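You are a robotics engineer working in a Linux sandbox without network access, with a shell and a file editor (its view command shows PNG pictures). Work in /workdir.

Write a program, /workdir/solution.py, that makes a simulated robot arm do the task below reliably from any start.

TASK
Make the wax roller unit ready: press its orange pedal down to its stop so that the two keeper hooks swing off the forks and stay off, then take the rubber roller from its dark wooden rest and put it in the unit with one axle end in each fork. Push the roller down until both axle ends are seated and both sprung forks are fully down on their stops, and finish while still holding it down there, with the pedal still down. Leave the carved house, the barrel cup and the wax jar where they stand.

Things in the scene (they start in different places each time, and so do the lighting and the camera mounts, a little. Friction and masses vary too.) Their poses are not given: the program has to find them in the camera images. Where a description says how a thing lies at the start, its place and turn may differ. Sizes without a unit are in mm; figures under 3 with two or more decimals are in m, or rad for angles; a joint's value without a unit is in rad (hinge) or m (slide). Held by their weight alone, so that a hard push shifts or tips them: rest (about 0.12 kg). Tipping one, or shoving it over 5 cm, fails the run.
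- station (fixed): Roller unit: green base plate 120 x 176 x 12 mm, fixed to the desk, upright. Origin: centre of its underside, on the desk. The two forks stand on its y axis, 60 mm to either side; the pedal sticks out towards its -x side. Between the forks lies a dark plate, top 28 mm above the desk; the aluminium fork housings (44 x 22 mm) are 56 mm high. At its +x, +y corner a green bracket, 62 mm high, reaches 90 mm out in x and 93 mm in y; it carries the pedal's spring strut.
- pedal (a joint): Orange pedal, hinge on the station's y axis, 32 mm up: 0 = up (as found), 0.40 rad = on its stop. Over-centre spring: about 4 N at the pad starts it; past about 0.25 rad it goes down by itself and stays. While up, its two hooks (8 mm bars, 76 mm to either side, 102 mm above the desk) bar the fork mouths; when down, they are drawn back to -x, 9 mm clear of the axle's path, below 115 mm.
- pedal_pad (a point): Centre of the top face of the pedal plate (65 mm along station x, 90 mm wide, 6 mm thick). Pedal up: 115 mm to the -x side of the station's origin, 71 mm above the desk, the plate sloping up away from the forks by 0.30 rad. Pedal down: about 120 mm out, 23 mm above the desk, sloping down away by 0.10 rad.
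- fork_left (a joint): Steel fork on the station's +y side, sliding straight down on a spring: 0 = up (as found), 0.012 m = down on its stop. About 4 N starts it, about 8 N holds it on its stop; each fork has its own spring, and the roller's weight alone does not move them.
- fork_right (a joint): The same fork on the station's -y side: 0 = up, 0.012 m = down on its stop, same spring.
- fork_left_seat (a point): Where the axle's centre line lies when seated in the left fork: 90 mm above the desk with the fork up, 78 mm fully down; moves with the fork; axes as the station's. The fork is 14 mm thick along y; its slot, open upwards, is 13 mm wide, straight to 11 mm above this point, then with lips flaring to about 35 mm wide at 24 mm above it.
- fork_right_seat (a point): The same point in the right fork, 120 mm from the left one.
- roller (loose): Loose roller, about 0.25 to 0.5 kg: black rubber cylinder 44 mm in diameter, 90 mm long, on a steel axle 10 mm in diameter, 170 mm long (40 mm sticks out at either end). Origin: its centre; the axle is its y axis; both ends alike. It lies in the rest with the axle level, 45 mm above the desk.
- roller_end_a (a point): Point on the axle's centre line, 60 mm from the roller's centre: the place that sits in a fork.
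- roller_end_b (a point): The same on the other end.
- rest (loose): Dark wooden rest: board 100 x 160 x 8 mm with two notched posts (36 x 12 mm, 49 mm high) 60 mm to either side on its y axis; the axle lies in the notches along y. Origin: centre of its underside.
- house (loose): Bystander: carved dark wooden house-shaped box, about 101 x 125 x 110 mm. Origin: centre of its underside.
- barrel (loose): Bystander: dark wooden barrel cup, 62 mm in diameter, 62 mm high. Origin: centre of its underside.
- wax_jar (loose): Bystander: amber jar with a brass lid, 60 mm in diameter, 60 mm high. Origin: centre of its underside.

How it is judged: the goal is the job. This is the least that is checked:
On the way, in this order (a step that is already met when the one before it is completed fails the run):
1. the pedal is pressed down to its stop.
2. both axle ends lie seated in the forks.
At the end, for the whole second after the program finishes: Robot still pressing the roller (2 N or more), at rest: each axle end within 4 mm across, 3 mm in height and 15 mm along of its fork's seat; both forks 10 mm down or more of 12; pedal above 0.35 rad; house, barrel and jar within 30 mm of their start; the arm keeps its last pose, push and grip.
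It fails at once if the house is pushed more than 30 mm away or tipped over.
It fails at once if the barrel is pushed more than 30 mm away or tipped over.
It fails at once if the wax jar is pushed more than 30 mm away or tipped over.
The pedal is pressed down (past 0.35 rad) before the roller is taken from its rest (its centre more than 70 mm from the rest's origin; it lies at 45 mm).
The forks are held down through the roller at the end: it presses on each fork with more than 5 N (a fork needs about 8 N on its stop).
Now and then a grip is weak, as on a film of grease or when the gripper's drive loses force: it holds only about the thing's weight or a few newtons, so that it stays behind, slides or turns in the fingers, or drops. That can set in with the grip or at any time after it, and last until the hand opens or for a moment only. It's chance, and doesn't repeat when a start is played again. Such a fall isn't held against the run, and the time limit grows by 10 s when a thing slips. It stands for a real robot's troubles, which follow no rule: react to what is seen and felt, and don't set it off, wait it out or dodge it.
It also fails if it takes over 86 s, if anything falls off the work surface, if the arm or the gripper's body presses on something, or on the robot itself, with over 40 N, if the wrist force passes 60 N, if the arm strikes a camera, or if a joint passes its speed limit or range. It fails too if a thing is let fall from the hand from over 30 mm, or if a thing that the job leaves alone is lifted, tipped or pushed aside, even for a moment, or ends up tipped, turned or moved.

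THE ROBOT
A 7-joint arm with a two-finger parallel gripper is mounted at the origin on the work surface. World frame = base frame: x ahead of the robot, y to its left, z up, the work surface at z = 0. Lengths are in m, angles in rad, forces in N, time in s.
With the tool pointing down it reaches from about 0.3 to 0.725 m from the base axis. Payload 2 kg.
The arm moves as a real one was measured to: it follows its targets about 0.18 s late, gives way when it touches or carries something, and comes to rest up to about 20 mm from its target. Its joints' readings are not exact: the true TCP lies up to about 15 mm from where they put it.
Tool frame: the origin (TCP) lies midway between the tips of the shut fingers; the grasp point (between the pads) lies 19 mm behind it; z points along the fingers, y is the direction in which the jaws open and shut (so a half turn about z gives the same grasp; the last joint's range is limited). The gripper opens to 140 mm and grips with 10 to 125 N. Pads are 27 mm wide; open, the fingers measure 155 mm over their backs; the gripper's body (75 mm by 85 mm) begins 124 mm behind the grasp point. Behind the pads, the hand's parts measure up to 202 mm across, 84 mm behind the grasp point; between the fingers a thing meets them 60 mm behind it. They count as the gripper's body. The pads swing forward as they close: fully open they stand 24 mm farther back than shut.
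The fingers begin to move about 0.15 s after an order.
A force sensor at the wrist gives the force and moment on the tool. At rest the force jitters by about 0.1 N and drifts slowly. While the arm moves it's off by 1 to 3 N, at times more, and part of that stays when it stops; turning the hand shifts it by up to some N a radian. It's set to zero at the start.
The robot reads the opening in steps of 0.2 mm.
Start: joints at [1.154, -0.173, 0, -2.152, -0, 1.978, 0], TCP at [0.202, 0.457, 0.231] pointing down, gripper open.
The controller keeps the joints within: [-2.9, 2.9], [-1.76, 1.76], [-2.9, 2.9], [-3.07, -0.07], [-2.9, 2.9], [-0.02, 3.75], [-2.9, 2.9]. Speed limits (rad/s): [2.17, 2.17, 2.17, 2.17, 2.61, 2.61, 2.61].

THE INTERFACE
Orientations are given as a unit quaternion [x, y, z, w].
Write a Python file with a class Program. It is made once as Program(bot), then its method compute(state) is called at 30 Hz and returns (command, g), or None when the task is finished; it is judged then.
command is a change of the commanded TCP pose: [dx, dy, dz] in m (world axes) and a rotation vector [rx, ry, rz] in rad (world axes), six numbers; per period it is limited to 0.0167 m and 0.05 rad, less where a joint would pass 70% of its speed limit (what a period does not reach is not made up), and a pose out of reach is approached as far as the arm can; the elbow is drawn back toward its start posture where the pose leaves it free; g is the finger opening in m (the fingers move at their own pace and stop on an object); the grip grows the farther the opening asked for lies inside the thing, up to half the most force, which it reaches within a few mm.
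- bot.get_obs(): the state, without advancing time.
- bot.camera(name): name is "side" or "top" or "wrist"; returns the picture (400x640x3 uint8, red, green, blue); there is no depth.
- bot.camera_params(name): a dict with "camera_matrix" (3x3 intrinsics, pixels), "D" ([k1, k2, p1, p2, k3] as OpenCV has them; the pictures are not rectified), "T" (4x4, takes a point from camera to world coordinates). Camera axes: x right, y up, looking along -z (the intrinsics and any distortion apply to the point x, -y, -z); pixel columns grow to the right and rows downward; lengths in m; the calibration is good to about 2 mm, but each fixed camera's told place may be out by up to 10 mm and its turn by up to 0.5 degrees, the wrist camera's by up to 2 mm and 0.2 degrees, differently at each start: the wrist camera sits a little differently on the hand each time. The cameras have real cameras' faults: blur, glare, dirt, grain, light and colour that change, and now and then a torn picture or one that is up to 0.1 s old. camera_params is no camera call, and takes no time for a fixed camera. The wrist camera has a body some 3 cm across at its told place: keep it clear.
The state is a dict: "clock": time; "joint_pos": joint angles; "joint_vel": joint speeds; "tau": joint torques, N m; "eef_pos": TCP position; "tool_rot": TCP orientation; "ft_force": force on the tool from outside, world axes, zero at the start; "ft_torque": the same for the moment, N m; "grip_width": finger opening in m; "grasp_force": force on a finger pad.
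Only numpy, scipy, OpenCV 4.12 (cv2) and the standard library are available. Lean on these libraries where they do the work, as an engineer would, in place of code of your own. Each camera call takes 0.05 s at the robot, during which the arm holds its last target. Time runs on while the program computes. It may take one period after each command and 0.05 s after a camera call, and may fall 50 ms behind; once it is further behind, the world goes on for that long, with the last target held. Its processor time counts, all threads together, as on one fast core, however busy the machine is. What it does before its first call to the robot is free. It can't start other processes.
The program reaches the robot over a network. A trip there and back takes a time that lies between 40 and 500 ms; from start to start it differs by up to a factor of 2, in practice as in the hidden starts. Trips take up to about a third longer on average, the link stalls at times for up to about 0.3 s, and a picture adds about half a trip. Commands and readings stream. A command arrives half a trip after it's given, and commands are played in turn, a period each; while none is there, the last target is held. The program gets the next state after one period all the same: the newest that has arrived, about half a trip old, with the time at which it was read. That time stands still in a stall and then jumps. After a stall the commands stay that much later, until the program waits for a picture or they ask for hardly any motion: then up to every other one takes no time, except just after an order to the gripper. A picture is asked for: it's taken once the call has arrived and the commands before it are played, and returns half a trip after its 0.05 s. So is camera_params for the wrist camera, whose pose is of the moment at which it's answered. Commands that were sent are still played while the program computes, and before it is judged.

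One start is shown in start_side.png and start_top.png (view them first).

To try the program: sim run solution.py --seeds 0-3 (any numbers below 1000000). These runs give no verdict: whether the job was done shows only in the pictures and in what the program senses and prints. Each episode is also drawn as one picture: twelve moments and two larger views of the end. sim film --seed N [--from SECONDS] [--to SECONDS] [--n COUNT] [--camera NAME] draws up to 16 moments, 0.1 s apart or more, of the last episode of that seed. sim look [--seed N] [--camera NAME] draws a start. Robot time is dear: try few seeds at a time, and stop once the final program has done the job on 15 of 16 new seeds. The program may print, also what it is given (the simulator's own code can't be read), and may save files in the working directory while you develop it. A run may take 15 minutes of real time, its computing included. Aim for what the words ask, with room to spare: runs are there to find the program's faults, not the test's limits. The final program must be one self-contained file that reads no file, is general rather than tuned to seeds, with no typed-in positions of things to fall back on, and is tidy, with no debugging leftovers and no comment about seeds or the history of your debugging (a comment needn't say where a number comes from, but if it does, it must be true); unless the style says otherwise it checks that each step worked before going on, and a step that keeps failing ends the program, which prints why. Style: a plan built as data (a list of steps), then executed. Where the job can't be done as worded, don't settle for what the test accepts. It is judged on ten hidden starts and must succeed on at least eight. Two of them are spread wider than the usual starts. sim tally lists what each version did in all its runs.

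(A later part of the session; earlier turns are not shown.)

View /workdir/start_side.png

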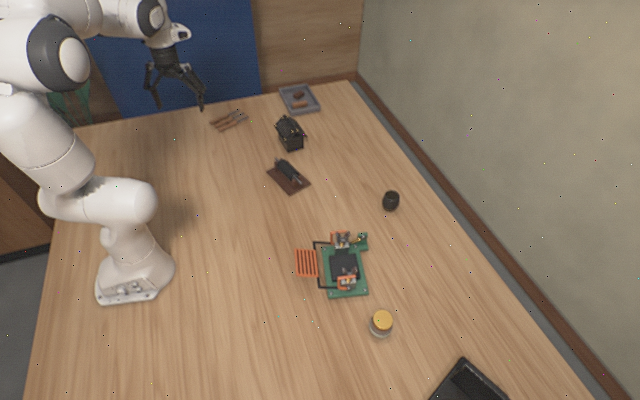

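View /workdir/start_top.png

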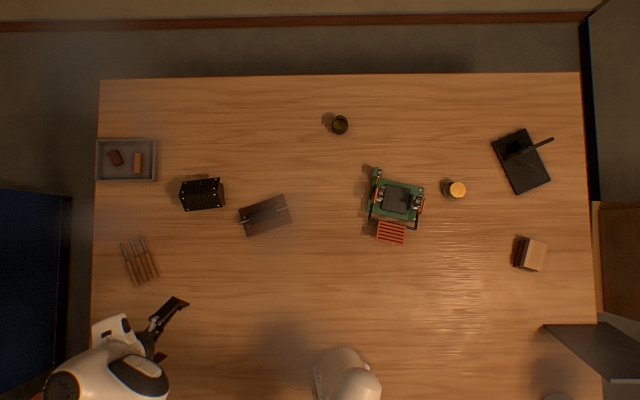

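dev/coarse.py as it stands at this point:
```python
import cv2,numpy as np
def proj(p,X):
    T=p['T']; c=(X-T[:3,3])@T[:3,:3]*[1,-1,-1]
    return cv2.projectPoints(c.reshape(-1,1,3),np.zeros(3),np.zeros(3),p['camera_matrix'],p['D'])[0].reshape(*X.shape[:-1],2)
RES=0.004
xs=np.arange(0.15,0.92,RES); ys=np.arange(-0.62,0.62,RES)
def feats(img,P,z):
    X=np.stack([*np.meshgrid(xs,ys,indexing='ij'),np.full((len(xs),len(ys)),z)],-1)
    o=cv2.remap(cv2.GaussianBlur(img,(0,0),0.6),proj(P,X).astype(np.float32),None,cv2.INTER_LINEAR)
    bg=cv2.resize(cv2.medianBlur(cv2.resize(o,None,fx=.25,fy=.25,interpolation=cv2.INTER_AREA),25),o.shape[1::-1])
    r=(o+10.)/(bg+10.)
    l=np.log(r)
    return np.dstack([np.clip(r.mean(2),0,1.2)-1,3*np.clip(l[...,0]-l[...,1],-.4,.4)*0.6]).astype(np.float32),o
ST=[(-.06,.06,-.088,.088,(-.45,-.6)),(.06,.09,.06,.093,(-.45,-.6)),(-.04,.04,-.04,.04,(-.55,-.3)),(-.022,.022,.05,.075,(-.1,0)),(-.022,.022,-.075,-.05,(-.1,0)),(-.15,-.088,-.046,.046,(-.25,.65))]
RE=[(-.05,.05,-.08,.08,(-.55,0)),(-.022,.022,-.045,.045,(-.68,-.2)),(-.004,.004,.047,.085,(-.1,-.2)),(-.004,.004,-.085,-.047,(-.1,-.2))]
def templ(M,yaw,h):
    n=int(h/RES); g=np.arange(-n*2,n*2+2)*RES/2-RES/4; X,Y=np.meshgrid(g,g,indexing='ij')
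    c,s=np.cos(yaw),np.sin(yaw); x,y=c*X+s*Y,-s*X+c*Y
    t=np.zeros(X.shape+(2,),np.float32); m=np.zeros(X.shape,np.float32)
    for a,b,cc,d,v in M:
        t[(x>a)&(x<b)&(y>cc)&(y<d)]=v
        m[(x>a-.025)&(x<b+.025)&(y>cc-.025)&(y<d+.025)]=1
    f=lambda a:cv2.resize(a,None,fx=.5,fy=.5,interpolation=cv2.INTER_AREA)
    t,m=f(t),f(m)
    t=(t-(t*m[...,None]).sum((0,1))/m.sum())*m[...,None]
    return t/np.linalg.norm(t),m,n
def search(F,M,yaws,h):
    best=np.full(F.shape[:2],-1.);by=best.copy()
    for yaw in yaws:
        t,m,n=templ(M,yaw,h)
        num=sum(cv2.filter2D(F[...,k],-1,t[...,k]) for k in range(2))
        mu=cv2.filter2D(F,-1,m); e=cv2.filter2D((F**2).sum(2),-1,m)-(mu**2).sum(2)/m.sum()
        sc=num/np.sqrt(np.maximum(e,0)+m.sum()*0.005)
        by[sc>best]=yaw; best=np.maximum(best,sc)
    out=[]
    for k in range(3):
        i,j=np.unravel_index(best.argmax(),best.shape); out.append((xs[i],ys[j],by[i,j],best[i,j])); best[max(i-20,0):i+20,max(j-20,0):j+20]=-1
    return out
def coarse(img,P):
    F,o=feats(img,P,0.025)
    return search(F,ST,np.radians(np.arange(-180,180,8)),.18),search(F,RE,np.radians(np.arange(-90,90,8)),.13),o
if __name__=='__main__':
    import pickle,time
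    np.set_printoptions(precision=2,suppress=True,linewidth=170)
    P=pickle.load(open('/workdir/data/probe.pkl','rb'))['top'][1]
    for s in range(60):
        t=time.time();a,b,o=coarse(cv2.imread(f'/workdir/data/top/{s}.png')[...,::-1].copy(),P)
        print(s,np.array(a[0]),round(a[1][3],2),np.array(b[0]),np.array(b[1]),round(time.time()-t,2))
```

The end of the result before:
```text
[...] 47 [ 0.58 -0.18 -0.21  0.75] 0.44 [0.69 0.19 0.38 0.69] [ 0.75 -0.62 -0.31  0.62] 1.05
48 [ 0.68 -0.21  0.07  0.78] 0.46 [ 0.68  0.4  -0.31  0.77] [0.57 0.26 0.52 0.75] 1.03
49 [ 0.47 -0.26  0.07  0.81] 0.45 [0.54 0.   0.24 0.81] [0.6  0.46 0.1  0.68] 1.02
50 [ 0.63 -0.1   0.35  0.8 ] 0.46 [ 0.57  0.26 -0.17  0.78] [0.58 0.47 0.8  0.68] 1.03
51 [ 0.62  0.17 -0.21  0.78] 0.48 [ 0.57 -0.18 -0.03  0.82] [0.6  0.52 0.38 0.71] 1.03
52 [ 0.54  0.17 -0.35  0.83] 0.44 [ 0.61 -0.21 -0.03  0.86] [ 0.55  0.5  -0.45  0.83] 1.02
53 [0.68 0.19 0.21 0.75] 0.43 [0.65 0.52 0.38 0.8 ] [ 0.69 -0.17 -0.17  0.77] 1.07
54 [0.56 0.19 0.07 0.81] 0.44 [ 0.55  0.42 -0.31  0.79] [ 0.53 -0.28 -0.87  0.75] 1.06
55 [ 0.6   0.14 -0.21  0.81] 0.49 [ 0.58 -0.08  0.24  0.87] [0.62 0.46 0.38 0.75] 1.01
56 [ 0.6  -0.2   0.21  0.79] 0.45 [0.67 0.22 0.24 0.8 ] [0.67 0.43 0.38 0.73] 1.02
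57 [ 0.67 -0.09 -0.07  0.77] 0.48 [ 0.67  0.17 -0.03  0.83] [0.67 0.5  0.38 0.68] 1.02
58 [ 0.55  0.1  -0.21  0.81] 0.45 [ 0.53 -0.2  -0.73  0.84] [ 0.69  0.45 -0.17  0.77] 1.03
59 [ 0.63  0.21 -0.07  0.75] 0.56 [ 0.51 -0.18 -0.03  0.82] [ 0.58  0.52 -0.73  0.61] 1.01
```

```bash
cd /workdir; cat > dev/mk_explore.py <<'E'
src=open('/workdir/dev/coarse.py').read().split("if __name__")[0]
src+='''
import pickle,os,time
from scipy.spatial.transform import Rotation as R
np.set_printoptions(precision=4,suppress=True,linewidth=170)
def down(yaw): return R.from_euler('z',yaw)*R.from_euler('x',np.pi)
class Program:
    def __init__(s,bot):
        s.bot=bot; s.st=bot.get_obs(); s.p=s.st['eef_pos'].copy(); s.r=R.from_quat(s.st['tool_rot']); s.g=.14; s.gen=s.run(); s.shots=[]; s.log=[]
    def compute(s,st):
        s.st=st; c=next(s.gen,None)
        s.log.append((dict(st),s.p.copy(),s.r.as_quat()))
        if c is None:
            pickle.dump((s.shots,s.log,s.found),open('/workdir/data/ex_%s.pkl'%s.tag,'wb')); return None
        return c,s.g
    def move(s,p,r,v=.3):
        d=np.array(p)-s.p; w=(r*s.r.inv()).as_rotvec()
        n=int(max(np.linalg.norm(d)/v*1.5,np.linalg.norm(w)/1.*1.5,.4)*30)
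        u=np.linspace(0,1,n+1); u=np.diff(u*u*(3-2*u))
        for a in u:
            s.p=s.p+a*d; s.r=R.from_rotvec(a*w)*s.r
            yield np.r_[a*d,a*w]
    def wait(s,t):
        for i in range(int(t*30)): yield np.zeros(6)
    def shot(s,n,tag):
        im=s.bot.camera(n); p=s.bot.camera_params(n); st=s.bot.get_obs()
        s.shots.append((tag,n,im,p,st))
        r=R.from_quat(st['tool_rot'])
        if n=='wrist': print(tag,st['clock'],'err',st['eef_pos']-s.p,(r*s.r.inv()).as_rotvec(),'cam',r.inv().apply(p['T'][:3,3]-st['eef_pos']),(r.inv()*R.from_matrix(p['T'][:3,:3])).as_rotvec(),st['ft_force'])
        return im,p
    def run(s):
        im,p=s.shot('top','t0'); s.shot('side','s0'); s.shot('wrist','w0')
        s.tag='%d'%(p['T'][0,3]*1e6)
        a,b,_=coarse(im,p); a=a[0]; b=[x for x in b if abs(x[1])<.36][0]; s.found=(a,b); print(s.tag,a,b)
        for nm,o in (('st',a),('re',b)):
            ax=np.array([-np.sin(o[2]),np.cos(o[2]),0]); c=np.array([o[0],o[1],0]); ex=np.array([ax[1],-ax[0],0])
            for k,(off,ox,z) in enumerate([(0.03,0,.24),(0.03,-.04,.17),(0,0,.15)] if nm=='st' else [(0.03,0,.24),(0.02,0,.15),(0,0,.11)]):
                yield from s.move(c+ax*off+ex*ox+[0,0,z],down(o[2]+np.pi/2)); yield from s.wait(.8); s.shot('wrist',nm+str(k))
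            yield from s.move(s.p*[1,1,0]+[0,0,.24],s.r)
'''
open('/workdir/dev/explore.py','w').write(src)
E
python3 dev/mk_explore.py; sim run dev/explore.py --seeds 1-4; ls data
```

```text
seed 1: ran (17.46 s, 1.12 s of it while the program computed)
  peaks (forces smoothed over 0.04 s; joint_speed as a share of its limit): {'wrist_N': 2.48, 'joint_speed': 0.38}
  printed:
    w0 1.0083 err [ 0. -0.  0.] [ 0.  0. -0.] cam [-0.0816 -0.0047 -0.224 ] [ 2.0914 -2.0894 -0.2564] [-0.0628 -0.0203 -0.0039]
    427281 (np.float64(0.5940000000000004), np.float64(0.2800000000000008), np.float64(0.20943951023931956), np.float64(0.8149809837341309)) (np.float64(0.49800000000000033), np.float64(-0.007999999999999452), np.float64(0.10471975511965978), np.float64(0.9290963411331177))
    st0 5.45 err [-0.0027  0.0026 -0.0054] [ 0.0097 -0.0039 -0.0141] cam [-0.0816 -0.0047 -0.224 ] [ 2.0914 -2.0894 -0.2564] [1.1366 1.4527 0.1095]
    st1 7.1417 err [-0.0003  0.0054 -0.0048] [0.0083 0.0196 0.0076] cam [-0.0816 -0.0047 -0.224 ] [ 2.0914 -2.0894 -0.2564] [ 1.5664  1.6832 -0.0641]
    st2 8.7917 err [-0.0088  0.0019 -0.0041] [ 0.009   0.0143 -0.0152] cam [-0.0816 -0.0047 -0.224 ] [ 2.0914 -2.0894 -0.2564] [ 1.0956  1.5971 -0.0171]
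    re0 11.9 err [-0.0008  0.005  -0.0027] [ 0.0091  0.0213 -0.0205] cam [-0.0816 -0.0047 -0.224 ] [ 2.0914 -2.0893 -0.2564] [ 1.1265  1.1715 -0.2139]
    re1 13.6333 err [-0.0044  0.0016 -0.0063] [-0.0034  0.0193 -0.0171] cam [-0.0816 -0.0047 -0.224 ] [ 2.0914 -2.0894 -0.2564] [ 1.1     1.1258 -0.0528]
    re2 15.3167 err [-0.0048  0.0001 -0.0023] [-0.0085  0.016  -0.0139] cam [-0.0816 -0.0047 -0.224 ] [ 2.0914 -2.0894 -0.2564] [ 1.1866  1.3657 -0.1252]
seed 2: ran (19.61 s, 1.16 s of it while the program computed)
  peaks (forces smoothed over 0.04 s; joint_speed as a share of its limit): {'wrist_N': 2.55, 'joint_speed': 0.4}
  printed:
    w0 1.0 err [ 0. -0. -0.] [-0.  0. -0.] cam [-0.0816 -0.0047 -0.224 ] [ 2.0914 -2.0894 -0.2564] [-0.1262  0.0908  0.0861]
    442217 (np.float64(0.6700000000000005), np.float64(-0.14799999999999958), np.float64(-0.20943951023931956), np.float64(0.7793713212013245)) (np.float64(0.5060000000000003), np.float64(0.10000000000000064), np.float64(-0.7330382858376184), np.float64(0.8870225548744202))
    st0 7.2583 err [-0.0001  0.0061 -0.0062] [ 0.0156 -0.0077 -0.0035] cam [-0.0816 -0.0047 -0.224 ] [ 2.0914 -2.0894 -0.2564] [-0.1597 -0.0738  0.0741]
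    st1 8.9667 err [ 0.0016  0.0046 -0.0049] [0.0183 0.0128 0.0148] cam [-0.0816 -0.0047 -0.224 ] [ 2.0914 -2.0894 -0.2564] [ 0.324  -0.1434 -0.2729]
    st2 10.7333 err [-0.0052  0.0072 -0.0046] [ 0.0149  0.0037 -0.0115] cam [-0.0816 -0.0047 -0.224 ] [ 2.0914 -2.0894 -0.2564] [ 0.0104  0.0627 -0.1826]
    re0 13.9417 err [ 0.0001  0.005  -0.0032] [0.0162 0.019  0.0155] cam [-0.0816 -0.0047 -0.224 ] [ 2.0914 -2.0894 -0.2564] [ 0.1008 -0.3357 -0.224 ]
    re1 15.6583 err [-0.0037  0.0044 -0.0064] [0.0152 0.0177 0.0043] cam [-0.0816 -0.0047 -0.224 ] [ 2.0914 -2.0894 -0.2564] [-0.3871 -0.2458  0.0545]
    re2 17.5 err [-0.0036  0.0046 -0.0021] [ 0.0121  0.0139 -0.0152] cam [-0.0816 -0.0047 -0.224 ] [ 2.0914 -2.0894 -0.2564] [-0.0473 -0.5427 -0.207 ]
seed 3: ran (17.33 s, 1.21 s of it while the program computed)
  peaks (forces smoothed over 0.04 s; joint_speed as a share of its limit): {'wrist_N': 2.49, 'joint_speed': 0.33}
  printed:
    w0 0.8833 err [ 0. -0.  0.] [-0. -0. -0.] cam [-0.0816 -0.0047 -0.224 ] [ 2.0914 -2.0894 -0.2564] [-0.1344 -0.0169 -0.1013]
    454781 (np.float64(0.4860000000000003), np.float64(0.18400000000000072), np.float64(-0.06981317007977318), np.float64(0.5306708812713623)) (np.float64(0.4420000000000003), np.float64(-0.15599999999999958), np.float64(-0.3141592653589793), np.float64(0.5788593888282776))
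    st0 5.1917 err [-0.0013 -0.0013 -0.0042] [-0.002  -0.0167 -0.0155] cam [-0.0816 -0.0047 -0.224 ] [ 2.0914 -2.0894 -0.2564] [-0.3775  0.1881 -0.2423]
    st1 6.8333 err [ 0.0022 -0.0016 -0.0043] [-0.015   0.0091  0.0149] cam [-0.0816 -0.0047 -0.224 ] [ 2.0914 -2.0894 -0.2564] [-0.5225  0.2652  0.0525]
    st2 8.525 err [-0.0069 -0.0037 -0.0031] [-0.0126  0.0025 -0.0119] cam [-0.0816 -0.0047 -0.224 ] [ 2.0914 -2.0894 -0.2564] [-0.2014 -0.1442 -0.3958]
    re0 11.8167 err [ 0.0019  0.0003 -0.0015] [-0.0051 -0.0029 -0.0164] cam [-0.0816 -0.0047 -0.224 ] [ 2.0914 -2.0894 -0.2564] [-0.3215 -0.1033 -0.6558]
    re1 13.5083 err [-0.005   0.0006 -0.0056] [-0.0065  0.0202 -0.0139] cam [-0.0816 -0.0047 -0.224 ] [ 2.0914 -2.0894 -0.2564] [-0.1957  0.0073 -0.3398]
    re2 15.2333 err [-0.0053  0.0013 -0.0014] [-0.0056  0.0168 -0.0131] cam [-0.0816 -0.0047 -0.224 ] [ 2.0914 -2.0894 -0.2564] [-0.6366 -0.2203 -0.5326]
seed 4: ran (18.92 s, 1.18 s of it while the program computed)
  peaks (forces smoothed over 0.04 s; joint_speed as a share of its limit): {'wrist_N': 2.7, 'joint_speed': 0.4}
  printed:
    w0 0.775 err [0. 0. 0.] [ 0. -0. -0.] cam [-0.0816 -0.0047 -0.224 ] [ 2.0914 -2.0894 -0.2564] [ 0.0563 -0.0616 -0.2285]
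    429157 (np.float64(0.6500000000000005), np.float64(-0.1759999999999996), np.float64(-0.20943951023931956), np.float64(0.7563812732696533)) (np.float64(0.5500000000000004), np.float64(0.10000000000000064), np.float64(-0.3141592653589793), np.float64(0.8768185377120972))
    st0 7.1083 err [ 0.0002  0.0062 -0.0064] [ 0.0156 -0.0087 -0.0045] cam [-0.0816 -0.0047 -0.224 ] [ 2.0914 -2.0894 -0.2564] [ 0.4554 -0.6473 -0.0214]
    st1 8.7 err [ 0.0019  0.0045 -0.0048] [0.0192 0.0119 0.0145] cam [-0.0816 -0.0047 -0.224 ] [ 2.0914 -2.0894 -0.2564] [ 0.7266 -0.3194 -0.3336]
    st2 10.3167 err [-0.0054  0.0075 -0.0046] [ 0.0158  0.0043 -0.0122] cam [-0.0816 -0.0047 -0.224 ] [ 2.0914 -2.0894 -0.2564] [ 0.3211 -0.2001 -0.1494]
    re0 13.5417 err [ 0.0001  0.0059 -0.0037] [0.0194 0.0212 0.0141] cam [-0.0816 -0.0047 -0.224 ] [ 2.0914 -2.0894 -0.2564] [0.4186 0.1279 0.0749]
    re1 15.1667 err [-0.0034  0.0047 -0.0063] [ 0.0152  0.0184 -0.0012] cam [-0.0816 -0.0047 -0.224 ] [ 2.0914 -2.0894 -0.2564] [ 0.4623 -0.2908  0.0521]
    re2 16.8417 err [-0.0042  0.0054 -0.0024] [ 0.0124  0.0153 -0.0226] cam [-0.0816 -0.0047 -0.224 ] [ 2.0914 -2.0894 -0.2564] [ 0.0087 -0.1808 -0.0952]
seed 1 drawn, picture: /workdir/pics/film_5_1.png
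seed 2 drawn, picture: /workdir/pics/film_5_2.png
seed 3 drawn, picture: /workdir/pics/film_5_3.png
seed 4 drawn, picture: /workdir/pics/film_5_4.png
4 run
ex_427281.pkl
ex_429157.pkl
ex_442217.pkl
ex_454781.pkl
probe.pkl
top
```

```bash
cd /workdir; python3 -c "
import cv2,numpy as np,pickle,glob
D=[pickle.load(open(f,'rb'))[0] for f in sorted(glob.glob('data/ex_*'))]
cv2.imwrite('m.png',np.vstack([np.hstack([s[2] for s in d[3:6]]) for d in D])[...,::-1])
cv2.imwrite('m2.png',np.vstack([np.hstack([s[2] for s in d[6:9]]) for d in D])[...,::-1])"
```

View /workdir/m.png

View /workdir/m2.png

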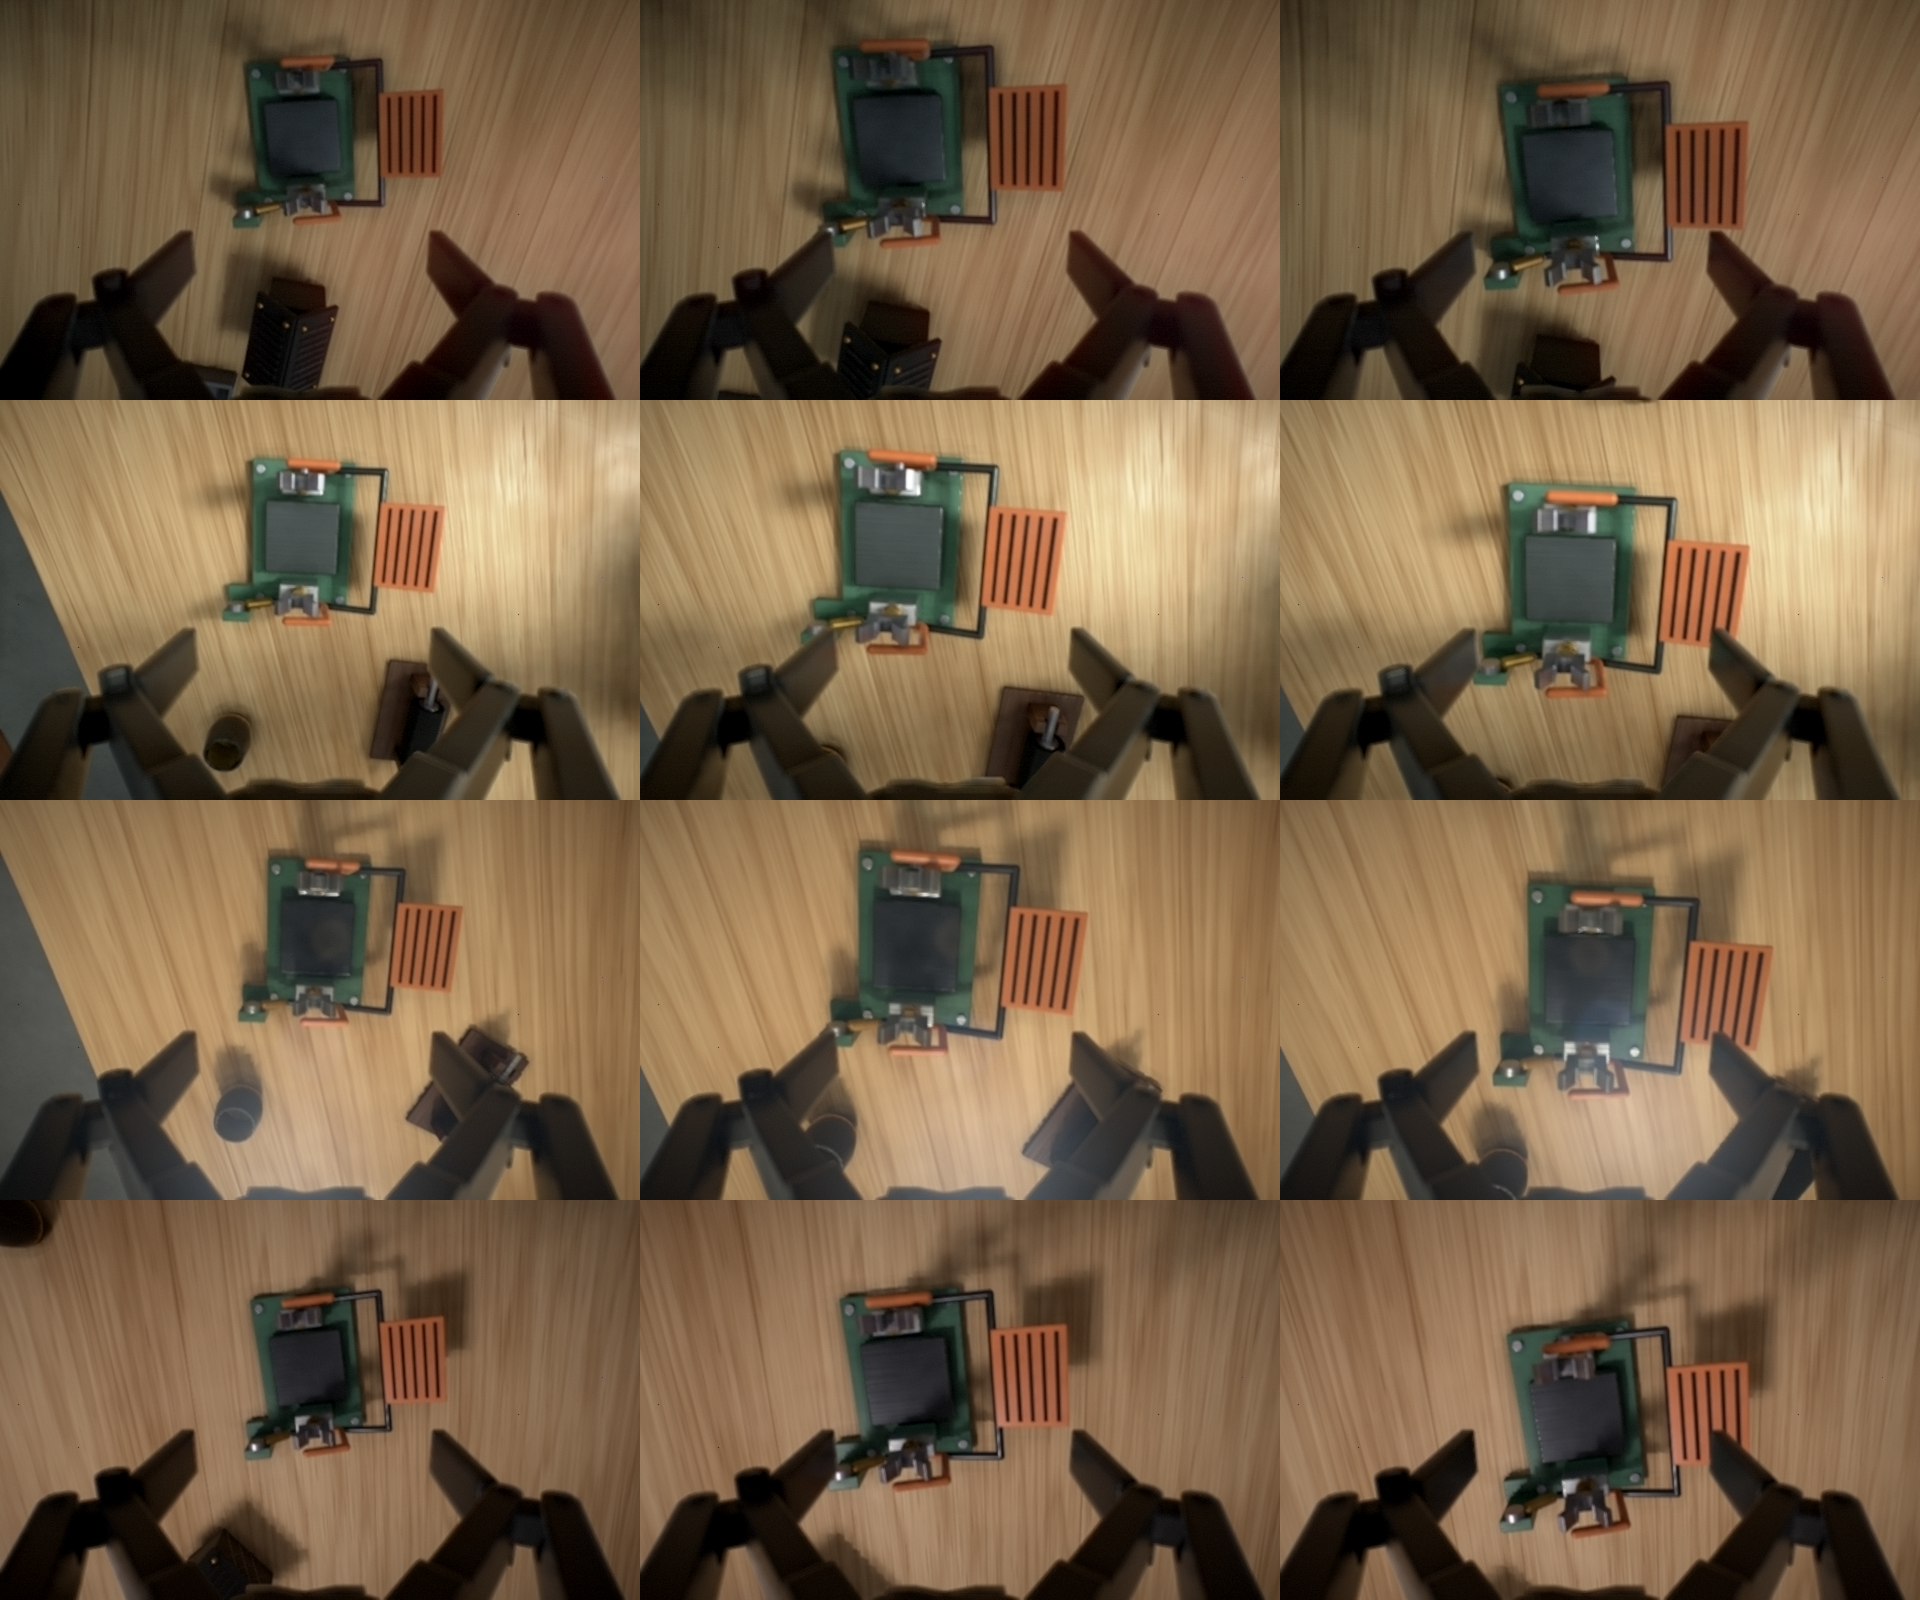

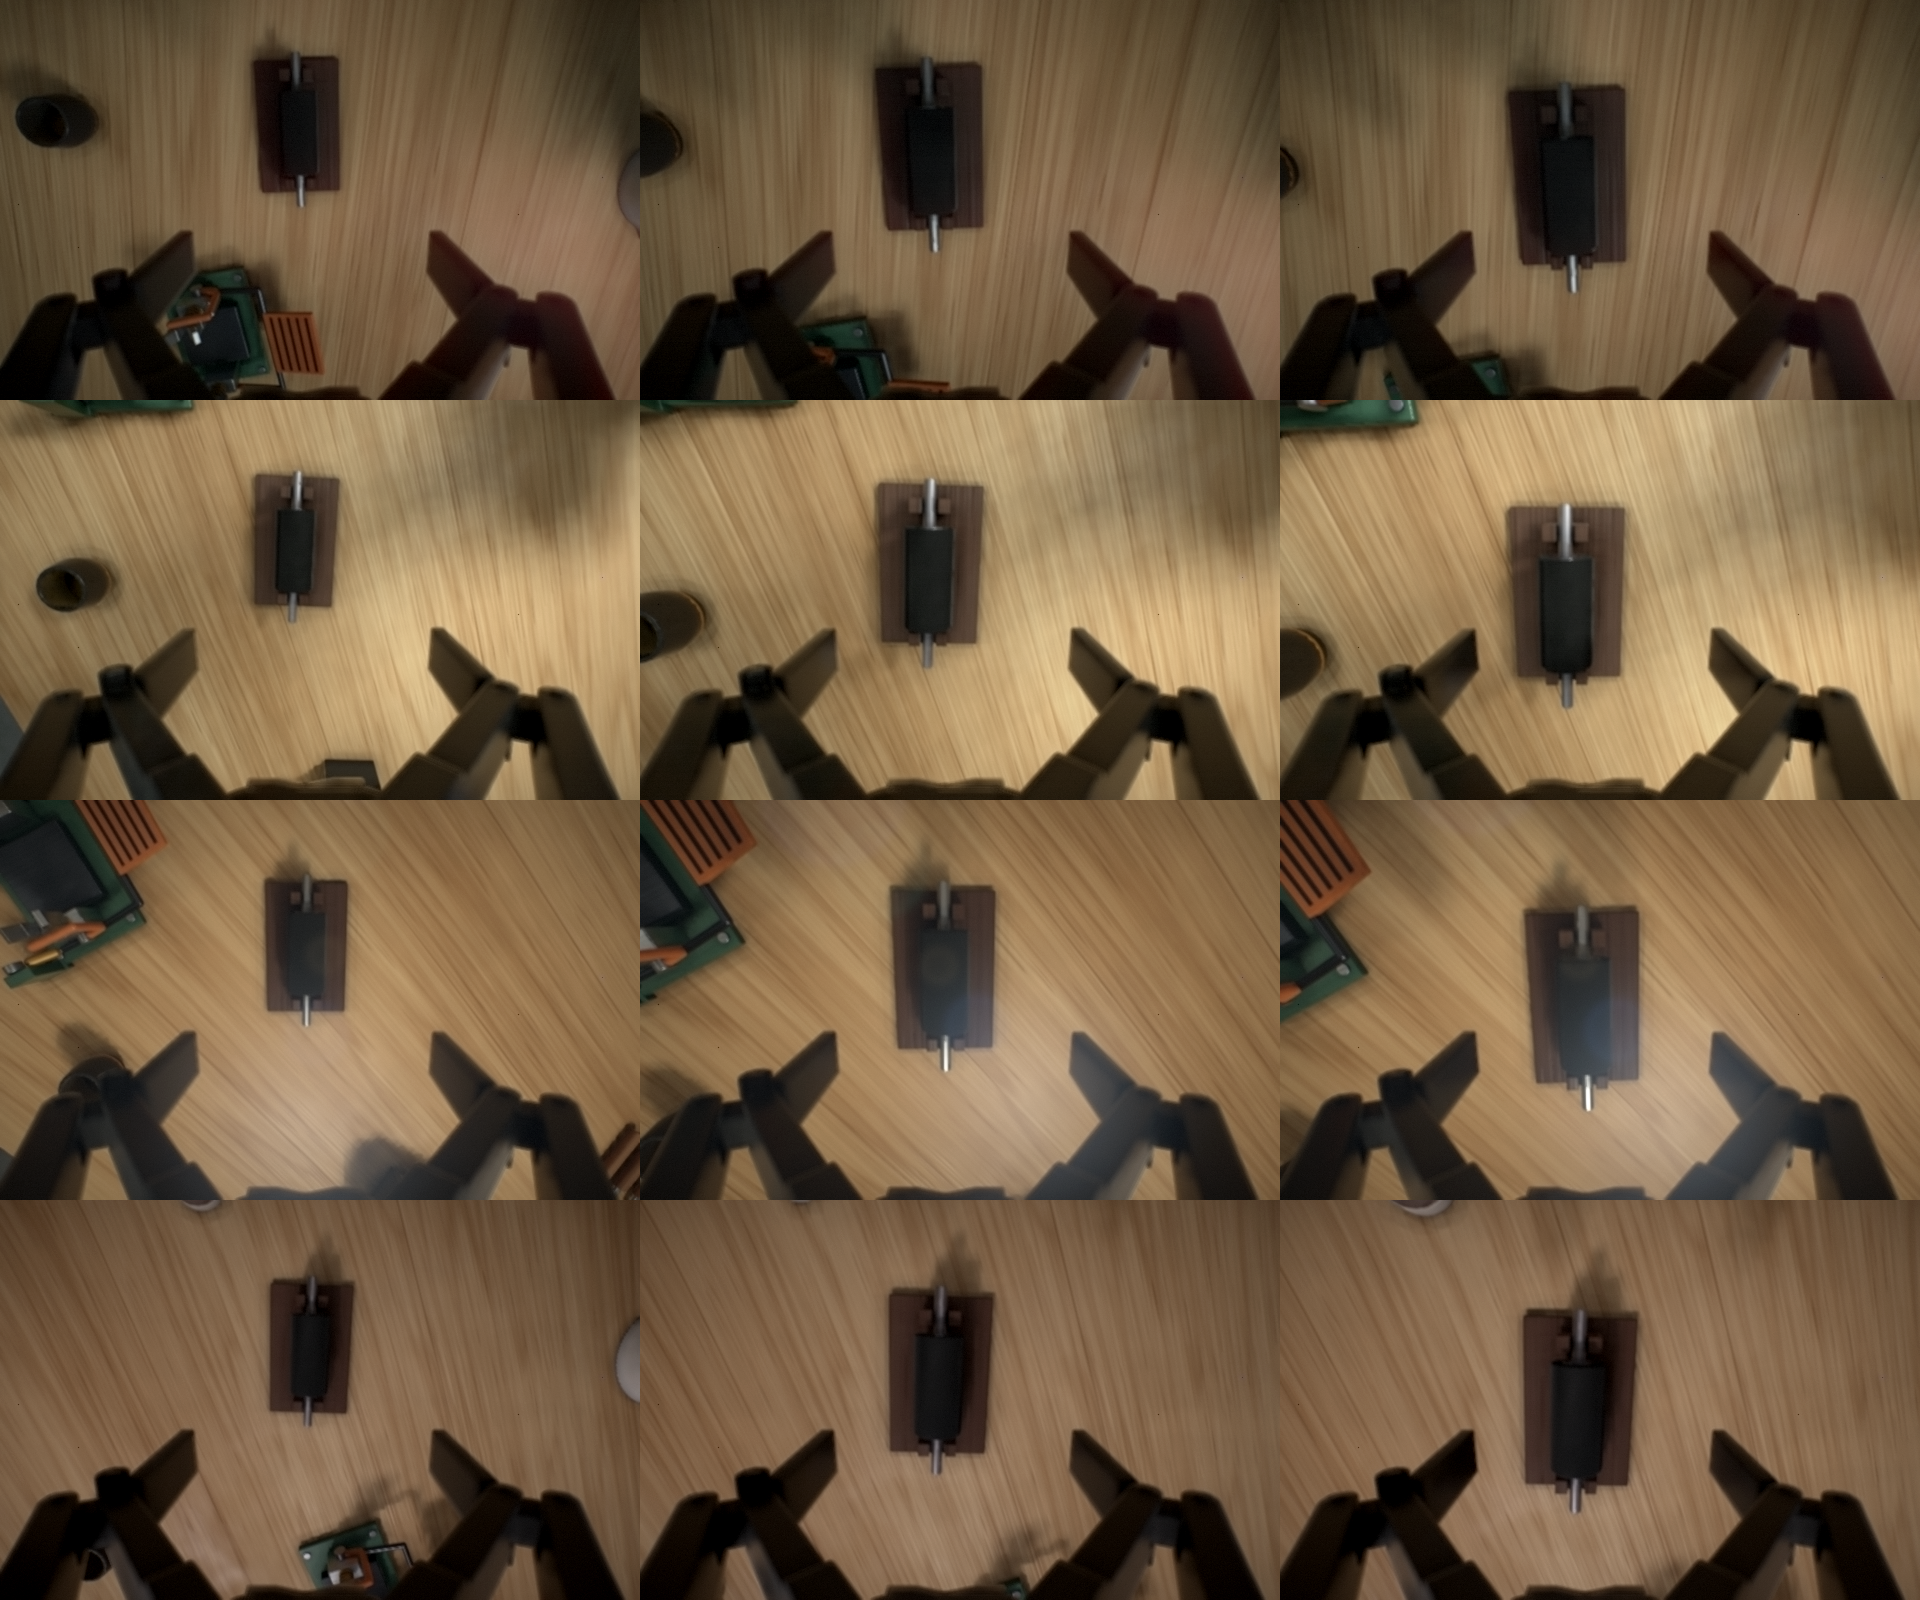

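```bash
cd /workdir; python3 -c "
import cv2,numpy as np,pickle,glob
D=[pickle.load(open(f,'rb'))[0] for f in sorted(glob.glob('data/ex_*'))]
f=lambda im:cv2.resize(im,None,fx=3.3,fy=3.3,interpolation=cv2.INTER_CUBIC)
g=lambda a:(255*(a/255.)**.7).astype('uint8')
cv2.imwrite('m.png',g(np.vstack([np.hstack([f(D[1][4][2][30:300,160:450]),f(D[1][5][2][60:330,190:480])]),np.hstack([f(D[2][5][2][60:330,205:495]),f(D[1][8][2][60:330,150:440])])]))[...,::-1])"
```

View /workdir/m.png

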